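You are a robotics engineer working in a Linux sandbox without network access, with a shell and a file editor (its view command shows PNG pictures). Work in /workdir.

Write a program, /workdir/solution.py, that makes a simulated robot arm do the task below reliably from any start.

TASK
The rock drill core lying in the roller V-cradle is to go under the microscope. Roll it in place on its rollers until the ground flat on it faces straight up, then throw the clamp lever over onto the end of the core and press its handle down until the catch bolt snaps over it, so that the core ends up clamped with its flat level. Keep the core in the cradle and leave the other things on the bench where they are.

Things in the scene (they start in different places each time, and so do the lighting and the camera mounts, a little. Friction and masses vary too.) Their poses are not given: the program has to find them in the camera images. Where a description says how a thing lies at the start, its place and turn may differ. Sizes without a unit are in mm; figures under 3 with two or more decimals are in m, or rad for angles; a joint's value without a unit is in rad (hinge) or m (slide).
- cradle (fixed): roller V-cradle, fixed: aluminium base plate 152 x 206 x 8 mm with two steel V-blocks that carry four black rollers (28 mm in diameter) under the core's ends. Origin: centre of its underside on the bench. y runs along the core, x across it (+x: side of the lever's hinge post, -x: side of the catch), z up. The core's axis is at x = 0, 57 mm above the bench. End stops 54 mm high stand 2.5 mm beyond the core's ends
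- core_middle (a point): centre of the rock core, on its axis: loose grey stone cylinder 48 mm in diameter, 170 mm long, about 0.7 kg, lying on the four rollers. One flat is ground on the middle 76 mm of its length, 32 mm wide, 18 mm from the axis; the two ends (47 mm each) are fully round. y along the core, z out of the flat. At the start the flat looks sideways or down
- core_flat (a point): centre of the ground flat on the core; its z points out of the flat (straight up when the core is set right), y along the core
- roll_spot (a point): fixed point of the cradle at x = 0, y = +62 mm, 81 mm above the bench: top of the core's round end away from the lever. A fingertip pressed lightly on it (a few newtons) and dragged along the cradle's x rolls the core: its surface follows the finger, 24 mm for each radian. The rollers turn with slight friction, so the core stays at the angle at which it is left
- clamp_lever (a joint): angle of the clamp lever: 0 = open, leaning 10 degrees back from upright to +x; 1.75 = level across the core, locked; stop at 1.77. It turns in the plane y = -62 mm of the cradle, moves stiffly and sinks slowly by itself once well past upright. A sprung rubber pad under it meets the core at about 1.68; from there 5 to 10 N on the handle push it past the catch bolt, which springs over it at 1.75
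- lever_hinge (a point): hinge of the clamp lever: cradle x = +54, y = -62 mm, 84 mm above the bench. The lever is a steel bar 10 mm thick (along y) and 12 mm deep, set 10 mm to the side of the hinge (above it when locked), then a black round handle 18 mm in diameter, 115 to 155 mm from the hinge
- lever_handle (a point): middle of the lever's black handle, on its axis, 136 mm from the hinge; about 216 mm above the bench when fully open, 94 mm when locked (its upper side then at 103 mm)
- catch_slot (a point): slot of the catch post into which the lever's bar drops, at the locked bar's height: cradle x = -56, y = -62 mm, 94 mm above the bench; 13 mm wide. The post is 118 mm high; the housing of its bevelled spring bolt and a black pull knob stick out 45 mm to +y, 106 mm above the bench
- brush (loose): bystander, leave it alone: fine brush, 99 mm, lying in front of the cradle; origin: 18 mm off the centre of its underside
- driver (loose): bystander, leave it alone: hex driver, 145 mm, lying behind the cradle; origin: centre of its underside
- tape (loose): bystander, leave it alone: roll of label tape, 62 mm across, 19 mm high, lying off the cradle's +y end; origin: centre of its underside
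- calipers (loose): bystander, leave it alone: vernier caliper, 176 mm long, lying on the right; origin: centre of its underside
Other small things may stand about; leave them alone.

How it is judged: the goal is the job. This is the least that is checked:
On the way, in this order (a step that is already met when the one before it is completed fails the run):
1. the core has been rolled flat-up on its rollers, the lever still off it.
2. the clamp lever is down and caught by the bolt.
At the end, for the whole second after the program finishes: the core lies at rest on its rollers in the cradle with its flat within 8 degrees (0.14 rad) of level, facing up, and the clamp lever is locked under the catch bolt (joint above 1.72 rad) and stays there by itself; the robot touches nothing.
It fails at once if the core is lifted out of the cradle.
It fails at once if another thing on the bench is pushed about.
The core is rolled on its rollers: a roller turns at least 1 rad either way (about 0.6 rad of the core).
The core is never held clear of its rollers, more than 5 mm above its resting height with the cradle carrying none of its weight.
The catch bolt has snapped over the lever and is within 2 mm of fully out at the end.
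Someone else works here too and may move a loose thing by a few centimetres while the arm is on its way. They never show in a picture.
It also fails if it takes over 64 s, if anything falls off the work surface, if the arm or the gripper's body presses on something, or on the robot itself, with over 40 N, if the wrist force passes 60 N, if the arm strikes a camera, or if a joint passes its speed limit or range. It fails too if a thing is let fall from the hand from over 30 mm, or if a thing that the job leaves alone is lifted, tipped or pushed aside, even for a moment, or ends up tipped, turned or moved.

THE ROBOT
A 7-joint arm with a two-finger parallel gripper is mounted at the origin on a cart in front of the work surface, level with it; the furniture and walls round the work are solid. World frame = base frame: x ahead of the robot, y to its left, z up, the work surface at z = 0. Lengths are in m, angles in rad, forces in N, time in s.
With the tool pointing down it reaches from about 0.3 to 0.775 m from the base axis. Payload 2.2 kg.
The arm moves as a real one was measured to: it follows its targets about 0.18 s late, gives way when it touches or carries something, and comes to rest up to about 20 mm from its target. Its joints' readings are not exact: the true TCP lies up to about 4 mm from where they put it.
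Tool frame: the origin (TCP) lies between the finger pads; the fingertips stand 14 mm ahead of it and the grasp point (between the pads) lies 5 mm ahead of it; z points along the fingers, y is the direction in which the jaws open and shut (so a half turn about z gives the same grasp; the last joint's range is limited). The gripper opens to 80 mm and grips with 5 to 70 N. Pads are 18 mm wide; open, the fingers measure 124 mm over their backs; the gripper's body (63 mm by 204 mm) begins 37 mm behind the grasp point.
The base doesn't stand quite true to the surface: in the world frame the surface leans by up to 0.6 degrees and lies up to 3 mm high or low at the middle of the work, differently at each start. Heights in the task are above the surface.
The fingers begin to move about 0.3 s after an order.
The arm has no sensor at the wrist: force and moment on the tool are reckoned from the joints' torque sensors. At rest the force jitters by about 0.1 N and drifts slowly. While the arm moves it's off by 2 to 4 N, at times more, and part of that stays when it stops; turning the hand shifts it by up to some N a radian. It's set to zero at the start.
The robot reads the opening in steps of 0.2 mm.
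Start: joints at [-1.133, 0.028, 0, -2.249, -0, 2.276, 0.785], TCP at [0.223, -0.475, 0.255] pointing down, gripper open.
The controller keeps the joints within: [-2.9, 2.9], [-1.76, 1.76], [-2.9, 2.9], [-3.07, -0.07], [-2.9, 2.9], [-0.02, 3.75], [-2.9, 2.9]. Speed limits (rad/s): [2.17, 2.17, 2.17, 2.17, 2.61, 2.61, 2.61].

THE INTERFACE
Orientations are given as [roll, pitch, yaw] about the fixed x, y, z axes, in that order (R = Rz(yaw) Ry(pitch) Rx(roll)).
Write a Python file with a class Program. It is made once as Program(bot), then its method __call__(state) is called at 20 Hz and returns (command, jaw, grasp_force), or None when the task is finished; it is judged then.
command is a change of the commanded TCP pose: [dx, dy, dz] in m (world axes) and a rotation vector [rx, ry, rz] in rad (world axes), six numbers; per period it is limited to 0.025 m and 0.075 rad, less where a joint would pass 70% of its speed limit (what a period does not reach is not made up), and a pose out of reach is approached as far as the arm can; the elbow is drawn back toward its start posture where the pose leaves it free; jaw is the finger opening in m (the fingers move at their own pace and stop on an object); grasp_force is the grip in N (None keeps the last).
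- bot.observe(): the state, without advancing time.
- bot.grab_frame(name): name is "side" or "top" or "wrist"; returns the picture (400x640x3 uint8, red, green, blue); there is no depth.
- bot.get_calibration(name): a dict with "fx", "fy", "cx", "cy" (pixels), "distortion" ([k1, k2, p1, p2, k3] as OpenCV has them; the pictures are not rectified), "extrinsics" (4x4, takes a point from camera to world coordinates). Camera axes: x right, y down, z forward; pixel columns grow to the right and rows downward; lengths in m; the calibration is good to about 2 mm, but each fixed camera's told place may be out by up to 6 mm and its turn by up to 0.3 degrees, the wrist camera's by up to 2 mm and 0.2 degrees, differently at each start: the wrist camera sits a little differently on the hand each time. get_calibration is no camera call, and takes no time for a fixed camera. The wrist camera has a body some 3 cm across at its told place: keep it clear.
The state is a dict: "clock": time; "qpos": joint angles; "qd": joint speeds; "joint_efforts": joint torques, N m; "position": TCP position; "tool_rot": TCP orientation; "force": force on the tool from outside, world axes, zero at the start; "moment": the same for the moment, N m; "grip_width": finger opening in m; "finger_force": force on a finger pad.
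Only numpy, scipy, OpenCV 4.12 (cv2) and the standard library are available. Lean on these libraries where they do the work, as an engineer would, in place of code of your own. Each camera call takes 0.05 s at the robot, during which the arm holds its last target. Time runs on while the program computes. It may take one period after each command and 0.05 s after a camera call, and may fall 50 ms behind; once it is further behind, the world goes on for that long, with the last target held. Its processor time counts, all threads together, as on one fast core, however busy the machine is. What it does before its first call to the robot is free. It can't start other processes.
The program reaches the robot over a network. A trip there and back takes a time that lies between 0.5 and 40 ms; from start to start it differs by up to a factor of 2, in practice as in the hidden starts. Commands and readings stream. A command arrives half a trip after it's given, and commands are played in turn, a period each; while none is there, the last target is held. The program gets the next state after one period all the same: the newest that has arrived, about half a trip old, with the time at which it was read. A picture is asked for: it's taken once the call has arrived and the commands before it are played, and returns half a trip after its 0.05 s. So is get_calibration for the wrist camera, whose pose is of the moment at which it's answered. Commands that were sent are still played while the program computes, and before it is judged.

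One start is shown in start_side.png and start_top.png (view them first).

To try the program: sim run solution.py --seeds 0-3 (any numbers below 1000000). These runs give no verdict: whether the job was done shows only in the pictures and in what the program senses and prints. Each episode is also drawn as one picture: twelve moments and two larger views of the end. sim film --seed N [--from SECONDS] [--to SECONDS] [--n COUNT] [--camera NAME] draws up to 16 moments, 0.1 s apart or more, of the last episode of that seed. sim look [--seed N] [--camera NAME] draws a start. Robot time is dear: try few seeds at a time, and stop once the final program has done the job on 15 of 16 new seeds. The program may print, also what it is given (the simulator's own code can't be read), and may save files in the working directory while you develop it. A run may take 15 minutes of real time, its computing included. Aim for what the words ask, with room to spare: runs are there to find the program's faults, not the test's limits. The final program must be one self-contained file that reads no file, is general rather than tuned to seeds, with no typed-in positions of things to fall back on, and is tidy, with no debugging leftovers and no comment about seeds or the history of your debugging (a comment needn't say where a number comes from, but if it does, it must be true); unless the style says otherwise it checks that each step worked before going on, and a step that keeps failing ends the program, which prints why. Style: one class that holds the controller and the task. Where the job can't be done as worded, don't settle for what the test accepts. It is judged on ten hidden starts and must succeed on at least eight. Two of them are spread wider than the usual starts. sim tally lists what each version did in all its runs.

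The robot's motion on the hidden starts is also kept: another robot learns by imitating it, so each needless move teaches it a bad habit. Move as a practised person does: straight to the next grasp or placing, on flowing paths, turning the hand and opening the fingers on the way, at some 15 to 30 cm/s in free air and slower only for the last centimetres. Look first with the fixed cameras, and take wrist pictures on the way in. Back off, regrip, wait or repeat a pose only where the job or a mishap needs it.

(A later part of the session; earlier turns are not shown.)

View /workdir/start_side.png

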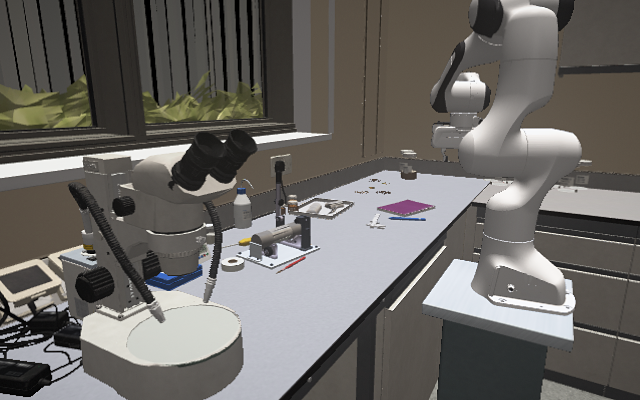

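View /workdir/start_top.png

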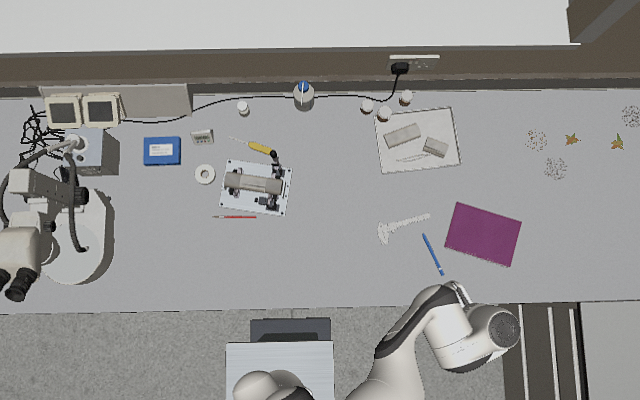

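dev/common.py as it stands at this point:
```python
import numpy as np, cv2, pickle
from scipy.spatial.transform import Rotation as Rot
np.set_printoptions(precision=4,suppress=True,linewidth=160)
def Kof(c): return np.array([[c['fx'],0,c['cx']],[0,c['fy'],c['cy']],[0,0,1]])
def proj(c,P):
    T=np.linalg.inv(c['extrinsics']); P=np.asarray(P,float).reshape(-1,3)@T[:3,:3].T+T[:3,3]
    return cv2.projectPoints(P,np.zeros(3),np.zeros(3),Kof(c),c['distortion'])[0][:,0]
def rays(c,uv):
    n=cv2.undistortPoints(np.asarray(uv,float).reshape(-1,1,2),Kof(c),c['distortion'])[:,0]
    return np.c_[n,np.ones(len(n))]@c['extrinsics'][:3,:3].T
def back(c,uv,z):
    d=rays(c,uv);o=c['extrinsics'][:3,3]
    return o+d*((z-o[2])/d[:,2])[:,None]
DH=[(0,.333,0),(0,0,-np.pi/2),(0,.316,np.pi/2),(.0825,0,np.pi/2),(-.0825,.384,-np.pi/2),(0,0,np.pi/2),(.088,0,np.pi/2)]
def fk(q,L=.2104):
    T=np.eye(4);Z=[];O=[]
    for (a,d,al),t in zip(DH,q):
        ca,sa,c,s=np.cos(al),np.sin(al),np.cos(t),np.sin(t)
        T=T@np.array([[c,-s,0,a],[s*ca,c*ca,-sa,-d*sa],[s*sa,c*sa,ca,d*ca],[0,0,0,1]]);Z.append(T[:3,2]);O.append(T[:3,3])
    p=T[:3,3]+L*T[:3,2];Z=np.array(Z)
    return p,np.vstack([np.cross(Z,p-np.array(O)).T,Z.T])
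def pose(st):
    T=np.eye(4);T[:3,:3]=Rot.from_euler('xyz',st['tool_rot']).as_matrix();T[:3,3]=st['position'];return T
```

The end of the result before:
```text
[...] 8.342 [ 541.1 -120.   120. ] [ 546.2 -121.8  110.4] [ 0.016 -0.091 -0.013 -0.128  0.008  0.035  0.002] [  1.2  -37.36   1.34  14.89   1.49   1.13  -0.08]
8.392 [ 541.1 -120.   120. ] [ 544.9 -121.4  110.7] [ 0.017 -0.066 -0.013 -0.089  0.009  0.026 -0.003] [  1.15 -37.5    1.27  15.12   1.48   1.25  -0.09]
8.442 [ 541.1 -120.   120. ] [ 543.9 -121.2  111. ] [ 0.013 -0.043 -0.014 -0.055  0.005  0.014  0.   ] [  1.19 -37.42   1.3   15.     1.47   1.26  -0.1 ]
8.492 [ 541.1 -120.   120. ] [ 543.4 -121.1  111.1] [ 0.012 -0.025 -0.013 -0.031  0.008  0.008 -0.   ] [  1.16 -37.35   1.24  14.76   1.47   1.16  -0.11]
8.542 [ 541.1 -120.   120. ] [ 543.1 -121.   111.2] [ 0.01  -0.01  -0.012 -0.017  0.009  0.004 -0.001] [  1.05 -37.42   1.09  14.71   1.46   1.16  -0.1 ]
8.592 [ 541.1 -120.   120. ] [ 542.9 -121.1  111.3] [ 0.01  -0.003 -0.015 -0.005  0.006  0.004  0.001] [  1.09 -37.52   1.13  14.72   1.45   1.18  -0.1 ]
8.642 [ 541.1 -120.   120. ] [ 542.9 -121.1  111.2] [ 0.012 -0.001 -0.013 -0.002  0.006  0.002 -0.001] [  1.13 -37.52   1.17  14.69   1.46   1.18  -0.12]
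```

```bash
cd /workdir/dev; cat > idn.py <<'E'
from common import *
from scipy.optimize import least_squares
log,pics=pickle.load(open('p1.pkl','rb'))
t=np.array([s['clock'] for s,_,_ in log]);Q=np.array([s['qpos'] for s,_,_ in log]);QD=np.array([s['qd'] for s,_,_ in log]);TAU=np.array([s['joint_efforts'] for s,_,_ in log])
def ik(q,p,R):
    q=q.copy()
    for _ in range(4):
        T=np.eye(4)
        for (a,d,al),th in zip(DH,q):
            ca,sa,c,s=np.cos(al),np.sin(al),np.cos(th),np.sin(th)
            T=T@np.array([[c,-s,0,a],[s*ca,c*ca,-sa,-d*sa],[s*sa,c*sa,ca,d*ca],[0,0,0,1]])
        Rq=T[:3,:3]@Rot.from_euler('z',-np.pi/4).as_matrix();pp,J=fk(q,.2056)
        q+=np.linalg.pinv(J)@np.r_[p-pp,Rot.from_matrix(R@Rq.T).as_rotvec()]
    return q
QT=np.array([ik(s['qpos'],p,Rot.from_rotvec(r).as_matrix()) for s,p,r in log])
# command i+1 is issued at t[i+1]-0.05
tc=np.r_[t[1:]-.05];dt=.005;tt=np.arange(0,t[-1],dt)
def sim(x,j):
    d,m,c,f,b=x
    knots=np.c_[tc,tc+.0499].ravel();vals=np.c_[QT[:-1,j],QT[1:,j]].ravel()
    u=np.interp(tt-d,knots,vals)+b;q=Q[0,j];v=0;o=np.empty(len(tt))
    for i,ui in enumerate(u):
        p=m*v+dt*(ui-q);p=np.sign(p)*max(abs(p)-dt*f,0);v=p/(m+dt*c);q+=v*dt;o[i]=q
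    return np.interp(t,tt,o)
for j in (0,1,3,5,6):
    r=least_squares(lambda x:(sim(x,j)-Q[:,j])[40:],[.03,.006,.14,.005,0],x_scale=[.01,.002,.02,.002,.002],bounds=([0,0,0,0,-1],[.2,.1,1,.1,1]));print(j+1,r.x,np.std(r.fun))
for j in (1,3,5):
    s=slice(85,230);A=np.c_[QT[s,j]-Q[s,j],QD[s,j],Q[s][:,[1,3,5]],np.ones(145)]
    A=np.c_[np.roll(QT,1,0)[s,j]-Q[s,j],A]
    print(j+1,np.linalg.lstsq(A,TAU[s,j],rcond=None)[:2])
E
python idn.py
```

```text
1 [0.     0.0233 0.1455 0.0044 0.0117] 0.005489801537183742
2 [0.1464 0.0059 0.1108 0.0193 0.0091] 0.0032445595495538293
4 [ 0.0895  0.0068  0.1549  0.0243 -0.0064] 0.0042062968149436395
6 [0.1498 0.0046 0.0202 0.0211 0.0154] 0.0035061595420486694
7 [ 0.0151  0.0129  0.1761  0.0375 -0.0001] 0.002760754483064738
2 (array([ 58.5283, -18.2966,  -6.803 , -39.5929,  -1.5305,   5.8298, -39.7396]), array([29.8158]))
4 (array([119.7641, -52.655 ,  -7.9604,  40.1421, -27.0637, -43.5684,  52.8377]), array([17.971]))
6 (array([  7.4127, -14.5931,   0.3454,  31.0495, -32.7761, -39.794 ,  19.4774]), array([6.2518]))
```

```bash
cd /workdir/dev; cat > arm.py <<'E'
from common import *
M_=[4.97,.647,3.23,3.59,1.23,1.67,1.47];CM=np.array([[.004,.002,-.048],[-.003,-.029,.003],[.028,.039,-.067],[-.053,.104,.027],[-.012,.041,-.038],[.06,-.014,-.011],[.005,-.002,.1]]);I_=[.02,.02,.03,.025,.025,.004,.008]
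def frames(q):
    T=np.eye(4);out=[]
    for (a,d,al),th in zip(DH,q):
        ca,sa,c,s=np.cos(al),np.sin(al),np.cos(th),np.sin(th)
        T=T@np.array([[c,-s,0,a],[s*ca,c*ca,-sa,-d*sa],[s*sa,c*sa,ca,d*ca],[0,0,0,1]]);out.append(T)
    return np.array(out)
def mass(q):
    F=frames(q);Z=F[:,:3,2];O=F[:,:3,3];M=np.zeros((7,7))
    for i in range(7):
        c=F[i,:3,:3]@CM[i]+O[i];m=(np.arange(7)<=i)[:,None];Jv=np.cross(Z,c-O)*m;Jw=Z*m;M+=M_[i]*Jv@Jv.T+I_[i]*Jw@Jw.T
    return M
R45=Rot.from_euler('z',-np.pi/4).as_matrix()
def toolR(q): return frames(q)[-1][:3,:3]@R45
def ik(q,p,R,n=4):
    q=q.copy()
    for _ in range(n):
        pp,J=fk(q,.2056);q+=np.linalg.pinv(J)@np.r_[p-pp,Rot.from_matrix(R@toolR(q).T).as_rotvec()]
    return q
KQ=np.array([40,30,50,25,35,25,10.]);KD=np.array([4,6,5,5,3,2,1.])
def mats(q,x):
    J=fk(q,x[6])[1]
    return mass(q)+np.eye(7)*x[5], J.T@np.diag([x[0]]*3+[15]*3)@J+np.diag(KQ)*x[1], J.T@np.diag([x[2]]*3+[2]*3)@J+np.diag(KD)*x[3]
def stepv(A,Ai,rhs,f,lam):
    v=Ai@(rhs+lam)
    for _ in range(2):
        for j in range(7):
            n=min(max(lam[j]-v[j]/Ai[j,j],-f[j]),f[j]);v+=Ai[j]*(n-lam[j]);lam[j]=n
    return v
E
cat > idn.py <<'E'
from arm import *
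from scipy.optimize import least_squares
log,pics=pickle.load(open('p1.pkl','rb'))
t=np.array([s['clock'] for s,_,_ in log]);Q=np.array([s['qpos'] for s,_,_ in log])
QT=np.array([ik(s['qpos'],p,Rot.from_rotvec(r).as_matrix()) for s,p,r in log])
JJ=np.array([fk(q,.2056)[1] for q in Q])
tc=t[1:]-.05;dt=.01;tt=np.arange(0,t[-1],dt)
def sim(x):
    knots=np.c_[tc,tc+.0499].ravel()
    U=np.array([np.interp(tt-x[4],knots,np.c_[QT[:-1,j],QT[1:,j]].ravel()) for j in range(7)]).T
    q=Q[0].copy();v=np.zeros(7);lam=np.zeros(7);o=[]
    for i,u in enumerate(U):
        if i%10==0:
            M,K,D=mats(q,x);A=M+dt*D;Ai=np.linalg.inv(A)
        v=stepv(A,Ai,M@v+dt*(K@(u-q)+x[14:21]),x[7:14]*dt,lam);q=q+v*dt;o.append(q)
    o=np.array(o);return np.array([np.interp(t,tt,o[:,j]) for j in range(7)]).T
x0=np.r_[400,1,37,1,.03,.1,.107,1,1,1,1,.5,.4,.3,np.zeros(7)];sc=np.r_[200,.5,20,.5,.03,.1,.1,np.ones(7)*.5,np.ones(7)]
def res(x): return np.r_[(np.einsum('nij,nj->ni',JJ,sim(x)-Q)*[1,1,1,.1,.1,.05]).ravel(),(x-x0)/sc*.002]
r=least_squares(res,x0,x_scale=sc,max_nfev=15,diff_step=1e-3);print(r.x,r.fun[:-21].reshape(-1,6).std(0));np.save('arm.npy',r.x)
M,K,D=mats(Q[130],r.x);J=JJ[130];print(np.linalg.inv((J@np.linalg.inv(K)@J.T)[:3,:3]));print(J[:3]@np.linalg.inv(K)*r.x[7:14]*1000)
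E
time python idn.py
```

```text
[355.8576   0.9016  31.7429   0.9992   0.0809   0.0276   0.0927   0.6667   1.0454   0.9241   0.9008   0.7752   0.5645   0.4395   0.1269   1.5024  -0.2463
  -1.2631  -0.1417   0.0039   0.0268] [0.0003 0.0002 0.0006 0.0001 0.0001 0.0001]
[[ 510.573   -35.3047 -160.9119]
 [ -35.3047  384.3758   43.0445]
 [-160.9119   43.0445  525.4543]]
[[ 0.3254  2.1965  0.4638  3.9183  0.2545  1.4308  0.1425]
 [ 1.2167 -0.386   2.0653 -0.9354  1.3677 -0.2361  0.6664]
 [-0.0076 -3.6586  0.0742  0.3425  0.0554 -0.7118 -0.01  ]]

real	0m16.784s
user	0m19.465s
sys	0m0.064s
```

```bash
cd /workdir/dev; cat > top.py <<'E'
from common import *
import time
from scipy.spatial import cKDTree
from scipy.ndimage import map_coordinates
SCREWS=np.array([[68,94,10.5],[-68,94,10.5],[-68,-94,10.5],[68,-94,10.5]])/1000
DARK=np.vstack([SCREWS,np.array([[87,-62,216],[90,-62,232],[-56,-42,114],[-56,-21,110],[-56,-72,110],[54,-72,88],[54,-52,88],[33,62,36],[-33,62,36]])/1000])
LIGHT=np.array([[x,y,8] for x in(-55,60) for y in (15,35,70,80)]+[[x,y,8] for x in(-50,50) for y in(-96,96)]+[[60,-10,8]])/1000
def locate(im,c):
    g=cv2.cvtColor(im,cv2.COLOR_RGB2GRAY).astype(np.float32)
    closed=cv2.morphologyEx(g,cv2.MORPH_CLOSE,np.ones((5,5)))
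    spot=cv2.GaussianBlur(1-g/(closed+1),(0,0),.7)
    v,u=np.nonzero((spot==cv2.dilate(spot,np.ones((3,3))))&(spot>.15))
    P=back(c,np.c_[u,v],.0105)[:,:2];P=P[(P[:,0]>.25)&(np.linalg.norm(P,axis=1)<.9)]
    i,j=np.nonzero(np.abs(np.linalg.norm(P[:,None]-P,axis=2)-.188)<.006)
    ey=(P[i]-P[j]);ey/=np.linalg.norm(ey,axis=1)[:,None];ex=ey[:,::-1]*[1,-1]
    mid=(P[i]+P[j])/2;O=np.vstack([mid+.068*ex,mid-.068*ex]);ex=np.vstack([ex,ex]);ey=np.vstack([ey,ey])
    def place(M): return O[:,None]+ex[:,None]*M[:,:1]+ey[:,None]*M[:,1:2]
    d,idx=cKDTree(P).query(place(SCREWS));k=(d<.007).sum(1)>=3
    O,ex,ey,d,idx=O[k],ex[k],ey[k],d[k],idx[k]
    M=np.vstack([DARK,LIGHT]);W=np.dstack([place(M),np.tile(M[:,2],(len(O),1))])
    uv=proj(c,W);s=map_coordinates(g,uv.T[::-1],order=1,mode='nearest').reshape(len(O),-1)
    lab=np.r_[np.zeros(len(DARK)),np.ones(len(LIGHT))];lab-=lab.mean();s-=s.mean(1)[:,None]
    sc=s@lab/np.linalg.norm(s,axis=1)/np.linalg.norm(lab);b=sc.argmax()
    other=sc[(np.linalg.norm(O-O[b],axis=1)>.02)|(ex@ex[b]<.9)].max()
    return O[b],np.arctan2(ex[b,1],ex[b,0]),sc[b],other,(d[b]<.007).sum(),len(P),len(O)
if __name__=='__main__':
  c=pickle.load(open('start0.pkl','rb'))['top_cal']
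  for s in range(24):
    t=time.time();o,a,*r=locate(cv2.imread(f'look/s{s}.png')[:,:,::-1].copy(),c);R=Rot.from_euler('z',a).as_matrix()[:2,:2]
    sp=o+R@[0,.062]
    print(s,o,round(np.degrees(a)),np.round(r,2),round(time.time()-t,3),'reach',np.linalg.norm(o+R@[.122,-.062]).round(3),'q7',(2.356+np.arctan2(sp[1],sp[0])-a).round(2))
E
python top.py
```

```text
0 [ 0.5447 -0.1871] -20 [  0.91   0.5    4.   334.   172.  ] 0.025 reach 0.7 q7 2.47
1 [ 0.564  -0.1533] -11 [  0.86   0.58   4.   374.   224.  ] 0.023 reach 0.713 q7 2.39
2 [ 0.6184 -0.0564] 20 [  0.85   0.59   4.   412.   266.  ] 0.029 reach 0.758 q7 2.01
3 [ 0.6088 -0.1348] -8 [  0.93   0.61   4.   413.   300.  ] 0.027 reach 0.752 q7 2.37
4 [ 0.5773 -0.0201] 15 [  0.92   0.49   4.   330.   178.  ] 0.021 reach 0.713 q7 2.17
5 [ 0.4669 -0.0585] 17 [  0.91   0.61   4.   364.   126.  ] 0.022 reach 0.607 q7 2.07
6 [0.5351 0.0491] -7 [  0.89   0.6    4.   304.   132.  ] 0.018 reach 0.65 q7 2.67
7 [ 0.5624 -0.0144] -10 [  0.8    0.48   4.   356.   112.  ] 0.022 reach 0.679 q7 2.61
8 [0.4935 0.0975] 13 [  0.98   0.56   4.   354.   140.  ] 0.021 reach 0.63 q7 2.45
9 [ 0.5359 -0.0357] 11 [  0.97   0.55   4.   376.   216.  ] 0.025 reach 0.671 q7 2.22
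10 [ 0.602  -0.0667] 18 [  0.9    0.54   4.   354.   250.  ] 0.022 reach 0.742 q7 2.03
11 [ 0.5493 -0.0912] -19 [  0.86   0.64   4.   322.   164.  ] 0.019 reach 0.672 q7 2.63
12 [ 0.4673 -0.0132] 11 [  0.88   0.57   4.   351.   224.  ] 0.022 reach 0.601 q7 2.26
13 [ 0.5739 -0.1944] 19 [  0.87   0.53   3.   356.   196.  ] 0.02 reach 0.741 q7 1.79
14 [ 0.5814 -0.0117] -13 [  0.87   0.56   4.   372.   208.  ] 0.022 reach 0.693 q7 2.67
15 [ 0.6299 -0.0423] 15 [  0.97   0.52   4.   308.   110.  ] 0.018 reach 0.767 q7 2.12
16 [ 0.5311 -0.1409] -19 [  0.94   0.64   4.   374.   198.  ] 0.021 reach 0.67 q7 2.54
17 [ 0.5218 -0.0685] -9 [  0.98   0.63   4.   356.   162.  ] 0.019 reach 0.65 q7 2.5
18 [ 0.5345 -0.0433] -16 [  0.86   0.5    4.   443.   194.  ] 0.026 reach 0.649 q7 2.67
19 [ 0.4915 -0.0535] -16 [  0.9    0.61   4.   387.   190.  ] 0.024 reach 0.61 q7 2.64
20 [ 0.6106 -0.1379] -6 [  0.87   0.55   4.   324.   184.  ] 0.018 reach 0.756 q7 2.33
21 [0.57   0.0075] 11 [  0.87   0.52   4.   309.   120.  ] 0.018 reach 0.702 q7 2.29
22 [ 0.5755 -0.1136] 5 [  0.86   0.56   4.   327.   100.  ] 0.018 reach 0.721 q7 2.18
23 [0.5622 0.0763] -16 [  0.97   0.63   4.   322.   168.  ] 0.022 reach 0.662 q7 2.87
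```

```bash
cd /workdir; cat > solution.py <<'E'
"""Roll a drill core flat-up in its cradle with the closed fingertips, then clamp it.

Motions are planned in the cradle's frame as a "stance": the centre of the closed
fingertips (x, y, z), the hand's turn about the vertical and its outward lean.
The flat's angle is 0 when it faces up and positive toward the cradle's +x.
"""
import cv2
import numpy as np
from scipy.interpolate import CubicSpline
from scipy.ndimage import gaussian_filter1d, map_coordinates
from scipy.optimize import least_squares
from scipy.spatial import cKDTree
from scipy.spatial.transform import Rotation

MM = 1e-3
PERIOD = 0.05
UP = np.array([0.0, 0.0, 1.0])

# The cradle, in its own frame.
RADIUS = 24 * MM
AXIS_Z = 57 * MM
ROLL_Y = 62 * MM
FLAT_HALF_ANGLE = np.arccos(18 / 24)
HINGE = np.array([54, -62, 84]) * MM
LEVER_LEAN = np.radians(10)
LEVER_PAD, LEVER_LOCKED, LEVER_STOP = 1.68, 1.75, 1.77
HANDLE_OFFSET, HANDLE_RADIUS = 10 * MM, 9 * MM
SCREW_RADIUS = 4.6 * MM
SCREWS = np.array([[x, y, 10.5] for x in (68, -68) for y in (94, -94)]) * MM
DARK_SPOTS = np.array([[87, -62, 216], [90, -62, 232], [-56, -42, 114], [-56, -21, 110],
                       [-56, -72, 110], [54, -72, 88], [54, -52, 88], [33, 62, 36],
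                       [-33, 62, 36]]) * MM
PLATE_SPOTS = np.array([[x, y, 8] for x in (-55, 60) for y in (15, 35, 70, 80)]
                       + [[x, y, 8] for x in (-50, 50) for y in (-96, 96)]) * MM

# The arm: link table (a, d, alpha) and an impedance model fitted to its motion.
LINKS = [(0, 0.333, 0), (0, 0, -np.pi / 2), (0, 0.316, np.pi / 2), (0.0825, 0, np.pi / 2),
         (-0.0825, 0.384, -np.pi / 2), (0, 0, np.pi / 2), (0.088, 0, np.pi / 2)]
FLANGE, TCP = 0.1, 0.2056
HAND_STIFFNESS = np.diag([360.0] * 3 + [15.0] * 3)
HAND_DAMPING = np.diag([32.0] * 3 + [2.0] * 3)
JOINT_STIFFNESS = np.diag([36, 27, 45, 22.5, 31.5, 22.5, 9])
JOINT_DAMPING = np.diag([4, 6, 5, 5, 3, 2, 1.0])
JOINT_FRICTION = np.array([0.6, 1.0, 0.8, 0.85, 0.6, 0.5, 0.4])
JOINT_STEP = 0.62 * PERIOD * np.array([2.17] * 4 + [2.61] * 3)
MOVING_MASS = 4.0
DELAY = 0.11
TIP_AHEAD = 14 * MM
TIP_HALF = np.array([9, 12]) * MM       # half size of the closed tips along tool x and y
WRIST_ROOM = 1.93                       # largest turn of the hand to the right of the arm
EASY_REACH = 0.745

# The job.
ROLL_FORCE = 5.0
ROLL_SPEED = 0.07
ROLL_WRAP = 0.55                        # how far a stroke follows the core down each side
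LEVEL = np.radians(3.5)
MAX_STROKES = 7
PRESS_FORCES = (15.0, 22.0, 28.0)
FORCE_LIMIT = 42.0


class Program:
    def __init__(self, bot):
        self.bot = bot
        self.state = None
        self.cradle = None              # x, y, z, yaw in the world
        self.search = 20 * MM           # how far from its expected place a screw may lie
        self.flat = None                # the flat's angle when last seen
        self.seen_from = None           # the TCP's pose at the last wrist picture
        self.trim = np.zeros(6)
        self.job = self.run()

    def __call__(self, state):
        self.state = state
        try:
            return next(self.job), 0.0, 30.0
        except StopIteration:
            return None
        except RuntimeError as reason:
            print(f"Stopped: {reason}")
            return None

    # ---------------------------------------------------------------- task

    def run(self):
        self.prepare()
        yield from self.approach()
        yield from self.level_core()
        yield from self.throw_lever()
        yield from self.lock_lever()

    def prepare(self):
        """Find the cradle from above and start the controller where the arm stands."""
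        self.find_cradle()
        self.lens = self.bot.get_calibration("wrist")
        self.state = self.bot.observe()
        self.target = self.tcp_pose(self.state)
        self.mount = np.linalg.inv(self.target) @ self.lens["extrinsics"]
        turn = self.state["tool_rot"][2] - self.cradle[3]
        self.stance = np.r_[self.tip(self.target), turn, 0.0]
        self.rate = np.zeros(5)
        self.history = [(self.state["clock"], self.stance)]

        # The camera looks along the core, as far as the last joint's range allows.
        spot = self.to_world([0, ROLL_Y, 0])
        self.roll_turn = max(-np.pi / 2, np.arctan2(spot[1], spot[0]) - WRIST_ROOM - self.cradle[3])
        self.tip_half = np.abs([np.cos(self.roll_turn), np.sin(self.roll_turn)]) @ TIP_HALF

    def approach(self):
        """Come in over the catch side, clear of the lever, looking at the cradle on the way."""
        survey = np.r_[np.array([-115, -20, 205]) * MM, self.roll_turn + 0.15, 0]
        above = np.r_[np.array([-15, 56, 140]) * MM, self.roll_turn, 0]
        onward = np.array([0.06, 0.03, -0.10, 0, 0])
        yield from self.glide([survey, above], 0.25, onward, looks=(0.6, 1.0, 1.5, 2.0))
        if self.search > 10 * MM:
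            raise RuntimeError("the wrist camera does not find the cradle's screws")

    def level_core(self):
        """Stroke the core round until a picture shows the flat level."""
        way = -1.0
        for strokes in range(MAX_STROKES + 1):
            if self.flat is not None:
                if abs(self.flat) < LEVEL:
                    print(f"Flat at {np.degrees(self.flat):.1f} deg after {strokes} stroke(s).")
                    return
                way = -np.sign(self.flat)
            if strokes < MAX_STROKES:
                yield from self.stroke(way)
        raise RuntimeError("the flat does not come level")

    def stroke(self, way):
        """Land on the core, drag its surface along way * x, lift off and look."""
        end = self.tip_half + RADIUS * ROLL_WRAP
        needed = RADIUS * (np.pi if self.flat is None else abs(self.flat))
        along = max(-end, min(needed / 2, self.tip_half - 3 * MM) - needed)
        landing, normal, _ = self.on_core(way * along)
        hover = landing + np.r_[9 * MM * normal, 0, 0]
        via = [hover]
        if self.stance[2] < AXIS_Z + RADIUS + 25 * MM:
            via.insert(0, (self.stance + hover) / 2)
            via[0][2] = AXIS_Z + RADIUS + 14 * MM
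        yield from self.glide(via, 0.13, np.r_[-0.05 * normal, 0, 0])
        yield from self.glide([landing], 0.03, press=(0.0, ROLL_FORCE, normal))

        # The flat turns with the finger; each picture corrects that reckoning.
        goal = way * self.rolled(self.tcp_pose(self.state)) + needed
        speed, clock = 0.0, self.state["clock"]
        next_look = clock + 0.25
        while along < end:
            if self.state["clock"] > next_look:
                self.look()
                next_look = self.state["clock"] + 0.19
                if self.flat is not None:
                    goal = way * (self.rolled(self.seen_from) - RADIUS * self.flat)
            pending = way * (self.stance - self.expected())[0]
            left = goal - way * self.rolled(self.tcp_pose(self.state)) - pending
            if left < 0.4 * MM:
                break
            speed = min(speed + 0.025, ROLL_SPEED, 0.01 + 4 * left, 0.03 + 6 * (end - along))
            along += speed * max(self.state["clock"] - clock, PERIOD)
            clock = self.state["clock"]
            stance, normal, tangent = self.on_core(way * along)
            yield self.servo(stance, np.r_[way * speed * tangent, 0, 0], push=-ROLL_FORCE * normal)

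        self.rate = np.zeros(5)
        away = np.r_[normal, 0, 0]
        yield from self.glide([self.stance + 10 * MM * away], 0.035, 0.06 * away, looks=(1.0,))

    def throw_lever(self):
        """Go round behind the handle and sweep it over until its pad nears the core."""
        behind = self.on_handle(0.0) + np.array([14, 0, 0, 0, 0]) * MM
        lean = np.arcsin(np.clip((np.hypot(*self.to_world(behind[:3])[:2]) - EASY_REACH) / 0.2, 0, 0.4))
        behind[4] = lean
        rise = np.r_[np.array([25, 62, 150]) * MM, 0.75 * self.roll_turn, 0]
        beside = np.r_[np.array([112, 15, 218]) * MM, 0.25 * self.roll_turn, 0.8 * lean]
        yield from self.glide([rise, beside, behind], 0.17, np.array([-0.02, -0.02, 0, 0, 0]))
        yield from self.glide([self.on_handle(0.0, lean)], 0.045, np.array([-0.07, 0, 0, 0, 0]))
        arc = [self.on_handle(angle, lean) for angle in np.linspace(0.2, LEVER_PAD - 0.08, 8)]
        yield from self.glide(arc, 0.17, np.array([0, 0, -0.06, 0, 0]), looks=(6.0,))

    def lock_lever(self):
        """Press the handle to its stop, lift off and see that the bolt holds it."""
        down = self.on_handle(LEVER_STOP)
        clear = down + np.array([35, 0, 55, 0, 0]) * MM
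        for force in PRESS_FORCES:
            yield from self.glide([down], 0.045, press=(0.0, force, UP))
            for _ in range(8):
                yield self.servo(down, np.zeros(5), push=-force * UP)
            yield from self.glide([down + np.r_[20 * MM * UP, 0, 0], clear], 0.11)
            self.look()
            if self.lever_is_locked():
                return
        raise RuntimeError("the catch bolt does not hold the lever")

    def lever_is_locked(self):
        return True

    # ------------------------------------------------------------ geometry

    def on_core(self, rolled):
        """Stance, contact normal and travel direction after rolling this far from the top.

        The core first runs along the tips' underside; then their edge follows it down.
        """
        under = np.clip(rolled, -self.tip_half, self.tip_half)
        angle = (rolled - under) / RADIUS
        normal = np.array([np.sin(angle), 0, np.cos(angle)])
        place = np.array([under, ROLL_Y, AXIS_Z]) + RADIUS * normal
        return np.r_[place, self.roll_turn, 0], normal, np.array([normal[2], 0, -normal[0]])

    def rolled(self, tcp):
        """The inverse of on_core for a measured TCP pose."""
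        x = self.tip(tcp)[0]
        under = np.clip(x, -self.tip_half, self.tip_half)
        return under + RADIUS * np.arcsin(np.clip((x - under) / RADIUS, -0.9, 0.9))

    @staticmethod
    def lever_axes(angle):
        """Directions along the lever and out of its back."""
        tilt = angle - LEVER_LEAN
        return np.array([-np.sin(tilt), 0, np.cos(tilt)]), np.array([np.cos(tilt), 0, np.sin(tilt)])

    def on_handle(self, angle, lean=0.0):
        """Stance with the tips' leading edge on the handle's back.

        The edge slides outward as the lever falls, so the tips end clear of the catch post.
        """
        along, back = self.lever_axes(angle)
        share = angle / LEVER_STOP
        edge = HINGE + (139 + 13 * share) * MM * along + (HANDLE_OFFSET + HANDLE_RADIUS) * back
        return np.r_[edge + [TIP_HALF[0], 0, 0], 0, lean * max(0.0, 1 - 1.5 * share)]

    @staticmethod
    def frame(place):
        """4x4 pose for x, y, z and a turn about the vertical."""
        c, s = np.cos(place[3]), np.sin(place[3])
        return np.array([[c, -s, 0, place[0]], [s, c, 0, place[1]], [0, 0, 1, place[2]], [0, 0, 0, 1]])

    def to_world(self, point):
        return (self.frame(self.cradle) @ np.r_[point, 1])[:3]

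    def tip(self, tcp):
        """Centre of the fingertips in the cradle's frame."""
        return np.linalg.solve(self.frame(self.cradle), tcp @ [0, 0, TIP_AHEAD, 1])[:3]

    @staticmethod
    def tcp_pose(state):
        pose = np.eye(4)
        pose[:3, :3] = Rotation.from_euler("xyz", state["tool_rot"]).as_matrix()
        pose[:3, 3] = state["position"]
        return pose

    def stance_pose(self, stance):
        """The TCP's pose in the world for a stance."""
        pose = np.eye(4)
        pose[:3, :3] = Rotation.from_euler("xyz", [np.pi, -stance[4], stance[3]]).as_matrix()
        pose[:3, 3] = stance[:3] - TIP_AHEAD * pose[:3, 2]
        return self.frame(self.cradle) @ pose

    @staticmethod
    def difference(goal, pose):
        """Shift and rotation vector, in world axes, that take pose to goal."""
        turn = Rotation.from_matrix(goal[:3, :3] @ pose[:3, :3].T).as_rotvec()
        return np.r_[goal[:3, 3] - pose[:3, 3], turn]

    @staticmethod
    def shifted(pose, change):
        result = np.eye(4)
        result[:3, :3] = Rotation.from_rotvec(change[3:]).as_matrix() @ pose[:3, :3]
        result[:3, 3] = pose[:3, 3] + change[:3]
        return result

    @staticmethod
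    def jacobians(joints):
        """The Jacobians of the flange and of the TCP."""
        pose, axes, origins = np.eye(4), [], []
        for (a, d, alpha), angle in zip(LINKS, joints):
            ca, sa, c, s = np.cos(alpha), np.sin(alpha), np.cos(angle), np.sin(angle)
            pose = pose @ [[c, -s, 0, a], [s * ca, c * ca, -sa, -d * sa],
                           [s * sa, c * sa, ca, d * ca], [0, 0, 0, 1]]
            axes.append(pose[:3, 2])
            origins.append(pose[:3, 3])
        return [np.c_[np.cross(axes, origins[-1] + length * axes[-1] - origins), axes].T
                for length in (FLANGE, TCP)]

    # ---------------------------------------------------------- controller

    def glide(self, stances, speed, end_rate=np.zeros(5), looks=(), press=None):
        """Follow a spline from the present motion through the stances at this mean speed.

        looks: where to take wrist pictures, counted in stances passed.
        press: first force, last force and normal of a contact that is made on the way.
        """
        points = np.array([self.stance, *stances])
        legs = np.diff(points, axis=0)
        spans = np.maximum(np.linalg.norm(legs[:, :3], axis=1) / speed, np.abs(legs[:, 3]) / 0.95)
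        for leg, rate in ((0, self.rate), (-1, end_rate)):
            slack = max(0.0, 1 - np.linalg.norm(rate[:3]) / speed)
            spans[leg] += slack * min(0.5 * spans[leg], 0.25)
        knots = np.r_[0, np.cumsum(np.maximum(spans, PERIOD))]
        path = CubicSpline(knots, points, bc_type=((1, self.rate), (1, end_rate)))
        looks = list(np.interp(looks, np.arange(len(knots)), knots))
        start, time = self.state["clock"] - PERIOD, 0.0
        while time < knots[-1]:
            time = min(self.state["clock"] - start, knots[-1])
            push = None
            if press is not None:
                push = -np.interp(time, knots[[0, -1]], press[:2]) * press[2]
            yield self.servo(path(time), path(time, 1), path(time, 2), push)
            if looks and time >= looks[0]:
                looks.pop(0)
                self.look()

    def expected(self):
        """The stance that the arm should have reached by the latest reading."""
        times, stances = map(np.array, zip(*self.history))
        return np.array([np.interp(self.state["clock"] - DELAY, times, part) for part in stances.T])

    def servo(self, stance, rate, acceleration=np.zeros(5), push=None):
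        """One command: the stance, led by what friction, damping and the push will take away."""
        if np.linalg.norm(self.state["force"]) > FORCE_LIMIT:
            raise RuntimeError("the hand presses on something too hard")
        to_world = self.frame(self.cradle)[:3, :3]
        error = self.difference(self.stance_pose(self.expected()), self.tcp_pose(self.state))
        force = MOVING_MASS * to_world @ acceleration[:3]
        if push is not None:
            push = to_world @ push
            force += push
            error[:3] -= push * (push @ error[:3]) / (push @ push)
        error = np.clip(error, -0.008, 0.008)
        self.trim = np.clip(self.trim + 2.0 * PERIOD * error, -0.025, 0.025)

        pose = self.stance_pose(stance)
        twist = self.difference(self.stance_pose(stance + 0.01 * rate), pose) / 0.01
        flange, tcp = self.jacobians(self.state["qpos"])
        inverse = np.linalg.pinv(tcp)
        speeds = inverse @ twist
        torque = ((flange.T @ HAND_DAMPING @ flange + JOINT_DAMPING) @ speeds
                  + JOINT_FRICTION * np.tanh(speeds / 0.015) + tcp[:3].T @ force)
        lead = tcp @ np.linalg.solve(flange.T @ HAND_STIFFNESS @ flange + JOINT_STIFFNESS, torque)

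        command = self.difference(self.shifted(pose, lead + self.trim + 0.3 * error), self.target)
        command /= max(1.0, np.linalg.norm(command[:3]) / 0.024, np.linalg.norm(command[3:]) / 0.073,
                       np.max(np.abs(inverse @ command) / JOINT_STEP))
        self.target = self.shifted(self.target, command)
        self.stance, self.rate = stance, rate
        self.history = self.history[-10:] + [(self.state["clock"], stance)]
        return command

    # -------------------------------------------------------------- vision

    @staticmethod
    def intrinsics(lens):
        matrix = np.array([[lens["fx"], 0, lens["cx"]], [0, lens["fy"], lens["cy"]], [0, 0, 1]])
        return matrix, np.asarray(lens["distortion"], float)

    def project(self, lens, camera, points):
        """Pixels of points that are given in the same frame as the camera's pose."""
        seen = (points - camera[:3, 3]) @ camera[:3, :3]
        pixels, _ = cv2.projectPoints(seen.reshape(-1, 3), np.zeros(3), np.zeros(3), *self.intrinsics(lens))
        return pixels.reshape(*points.shape[:-1], 2)

    def find_cradle(self):
        """Pair up dark dots as corner screws and keep the pair round which the cradle fits best."""
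        lens = self.bot.get_calibration("top")
        camera = np.asarray(lens["extrinsics"])
        grey = cv2.cvtColor(self.bot.grab_frame("top"), cv2.COLOR_RGB2GRAY).astype(np.float32)
        ground = cv2.morphologyEx(grey, cv2.MORPH_CLOSE, np.ones((5, 5)))
        depth = cv2.GaussianBlur(1 - grey / (ground + 1), (0, 0), 0.7)
        pixels = np.argwhere((depth == cv2.dilate(depth, np.ones((3, 3)))) & (depth > 0.12))[:, ::-1]
        rays = cv2.undistortPoints(pixels[:, None].astype(float), *self.intrinsics(lens))[:, 0]
        rays = np.c_[rays, np.ones(len(rays))] @ camera[:3, :3].T
        dots = camera[:2, 3] + rays[:, :2] * (SCREWS[0, 2] - camera[2, 3]) / rays[:, 2:]
        dots = dots @ [1, 1j]
        dots = dots[(dots.real > 0.25) & (np.abs(dots) < 0.9)]

        # Complex numbers serve as points and turns of the bench's plane.
        corners = SCREWS[:, :2] @ [1, 1j]
        side = corners[0] - corners[1]
        first, second = np.nonzero(np.abs(np.abs(dots[:, None] - dots) - abs(side)) < 6 * MM)
        turns = np.tile(np.exp(1j * np.angle((dots[first] - dots[second]) / side)), 2)
        origins = np.tile((dots[first] + dots[second]) / 2, 2)
        origins += turns * np.repeat([-1, 1], len(first)) * corners[0].real
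        placed = origins[:, None] + turns[:, None] * corners
        misses, _ = cKDTree(np.c_[dots.real, dots.imag]).query(np.dstack([placed.real, placed.imag]))
        keep = np.sum(misses < 7 * MM, axis=1) >= 3
        if not keep.any():
            raise RuntimeError("the top camera does not show the cradle's screws")
        origins, turns = origins[keep], turns[keep]

        spots = np.vstack([SCREWS, DARK_SPOTS, PLATE_SPOTS])
        placed = origins[:, None] + turns[:, None] * (spots[:, :2] @ [1, 1j])
        pixels = self.project(lens, camera, np.dstack(np.broadcast_arrays(placed.real, placed.imag, spots[:, 2])))
        shades = map_coordinates(grey, [pixels[..., 1], pixels[..., 0]], order=1, mode="nearest")
        is_plate = np.arange(len(spots)) >= len(spots) - len(PLATE_SPOTS)
        match = np.nan_to_num(np.corrcoef(is_plate, shades)[0, 1:])
        best = np.argmax(match)
        if match[best] < 0.68:
            raise RuntimeError("nothing in the top picture looks like the cradle")
        self.cradle = np.array([origins[best].real, origins[best].imag, 0, np.angle(turns[best])])

    def look(self):
        """Take a wrist picture and update the cradle's pose and the flat's angle from it."""
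        before = self.state
        self.picture = self.bot.grab_frame("wrist")
        self.state = self.bot.observe()
        share = max(0.0, 1 - PERIOD / max(self.state["clock"] - before["clock"], PERIOD))
        pose = self.tcp_pose(before)
        self.seen_from = self.shifted(pose, share * self.difference(self.tcp_pose(self.state), pose))
        self.refine_cradle()
        self.flat = self.measure_flat()

    def camera(self, cradle):
        """The wrist camera's pose at the last picture, in the frame of this cradle pose."""
        return np.linalg.solve(self.frame(cradle), self.seen_from @ self.mount)

    def refine_cradle(self):
        """Fit the cradle's pose to the corner screws in the wrist picture."""
        grey = cv2.cvtColor(self.picture, cv2.COLOR_RGB2GRAY)
        camera = self.camera(self.cradle)
        screws, found = [], []
        for screw, pixel in zip(SCREWS, self.project(self.lens, camera, SCREWS)):
            scale = self.lens["fx"] / ((screw - camera[:3, 3]) @ camera[:3, 2])
            if not (0 < pixel[0] < grey.shape[1] and 0 < pixel[1] < grey.shape[0] and scale > 0):
                continue
            half, room = round(1.5 * SCREW_RADIUS * scale), round(self.search * scale)
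            disc = np.hypot(*np.mgrid[-half:half + 1, -half:half + 1]) - SCREW_RADIUS * scale
            window = cv2.getRectSubPix(grey, (2 * (half + room) + 1,) * 2, tuple(pixel), patchType=cv2.CV_32F)
            match = cv2.matchTemplate(window, np.clip(disc, -1, 1).astype(np.float32), cv2.TM_CCOEFF_NORMED)
            if match.max() > 0.78:
                peak = cv2.moments(np.maximum(match - 0.9 * match.max(), 0))
                screws.append(screw)
                found.append(pixel - room + np.array([peak["m10"], peak["m01"]]) / peak["m00"])
        if len(screws) < 2:
            return

        def misfit(cradle):
            pixels = self.project(self.lens, self.camera(cradle), np.array(screws))
            return np.r_[(pixels - found).ravel(), (cradle - self.cradle) / self.search * [1, 1, 1, 0.2]]

        fit = least_squares(misfit, self.cradle, method="lm")
        if np.abs(fit.fun).max() < 6:
            self.cradle, self.search = fit.x, 8 * MM

    def measure_flat(self):
        """The flat's angle from the long edges of the core's middle; None if it is hidden."""
        camera = self.camera(self.cradle)
        eye = camera[:3, 3] - AXIS_Z * UP
        distance, bearing = np.hypot(eye[0], eye[2]), np.arctan2(eye[0], eye[2])
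        horizon = np.arccos(RADIUS / distance)

        def across(angle):
            """Where the surface line this far round from the camera appears beside the axis."""
            return RADIUS * np.sin(angle) * distance / (distance - RADIUS * np.cos(angle))

        # Average the picture along the core into one colour profile across it.
        step = 0.2 * MM
        offsets = np.arange(-32 * MM, 32 * MM, step)
        height = np.sqrt(np.maximum(RADIUS ** 2 - offsets ** 2, 0))
        aside = offsets * (1 - height / distance)
        grid = np.dstack(np.broadcast_arrays(
            height * np.sin(bearing) + aside * np.cos(bearing), np.linspace(-14, 30, 16)[:, None] * MM,
            AXIS_Z + height * np.cos(bearing) - aside * np.sin(bearing)))
        pixels = self.project(self.lens, camera, grid).astype(np.float32)
        inside = np.all((pixels >= 0) & (pixels <= [639, 399]), axis=(1, 2))
        if inside.sum() < 6:
            return None
        strip = cv2.remap(self.picture, pixels[inside], None, cv2.INTER_LINEAR)
        profile = np.log(np.median(strip, axis=0) + 5.0)
        blur = 0.4 * MM / step
        rise = gaussian_filter1d(profile, blur, axis=0, order=1) * blur * 3.5
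        edge = np.tanh(np.abs(rise).mean(axis=1) / 0.2)
        lighter = np.tanh(rise.mean(axis=1) / 0.2)

        # Score every angle, and every small sideways error of the pose, by the edges it predicts.
        angles = np.radians(np.arange(-180, 180, 0.5))[:, None]
        shifts = np.arange(-2 * MM, 2.01 * MM, step)
        score = 0.0
        for side in (-1, 1):
            rim = np.angle(np.exp(1j * (angles - side * FLAT_HALF_ANGLE)))
            far = np.angle(np.exp(1j * (angles + side * FLAT_HALF_ANGLE)))
            notched = np.abs(angles - side * horizon) < FLAT_HALF_ANGLE
            outline = side * np.where(notched, np.maximum(side * across(rim), side * across(far)), across(horizon))
            score += np.interp(outline + shifts, offsets, edge)
            room = across(horizon) - np.abs(across(rim))
            apart = np.minimum(room, np.abs(across(rim) - across(far)))
            facing = distance * np.cos(angles) > RADIUS * np.cos(FLAT_HALF_ANGLE)
            shown = np.clip(apart / MM - 0.8, 0, 1) * (np.abs(rim) < horizon) * facing
            score += shown * (np.interp(across(rim) + shifts, offsets, edge + 0.3 * side * lighter) - 0.45)
        score = score.max(axis=1)
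        best = np.argmax(score)
        self.dbg = (strip, score, bearing)
        if score[best] < score[0] + 0.3:
            return None
        return float(np.angle(np.exp(1j * (angles[best, 0] + bearing))))
E
cd dev; cat > v.py <<'E'
from common import *
import sys,time;sys.path.insert(0,'..')
from solution import Program
log,pics=pickle.load(open('p1.pkl','rb'));d=pickle.load(open('start0.pkl','rb'))
class B:
    def get_calibration(s,n):return d[n+'_cal']
    def grab_frame(s,n):return d[n]
    def observe(s):return d['st']
p=Program(B());t=time.time();p.prepare();print(p.cradle,time.time()-t)
for k in pics:
    t=time.time();p.picture=k['im'];p.seen_from=(k['cal0']['extrinsics']*.8+.2*k['cal']['extrinsics'])@np.linalg.inv(p.mount);p.refine_cradle();f=p.measure_flat()
    sc=p.dbg[1] if hasattr(p,'dbg') else [0]
    print(k['tag'],p.cradle,None if f is None else np.degrees(f).round(1),np.max(sc),sc[0],time.time()-t)
E
python v.py
```

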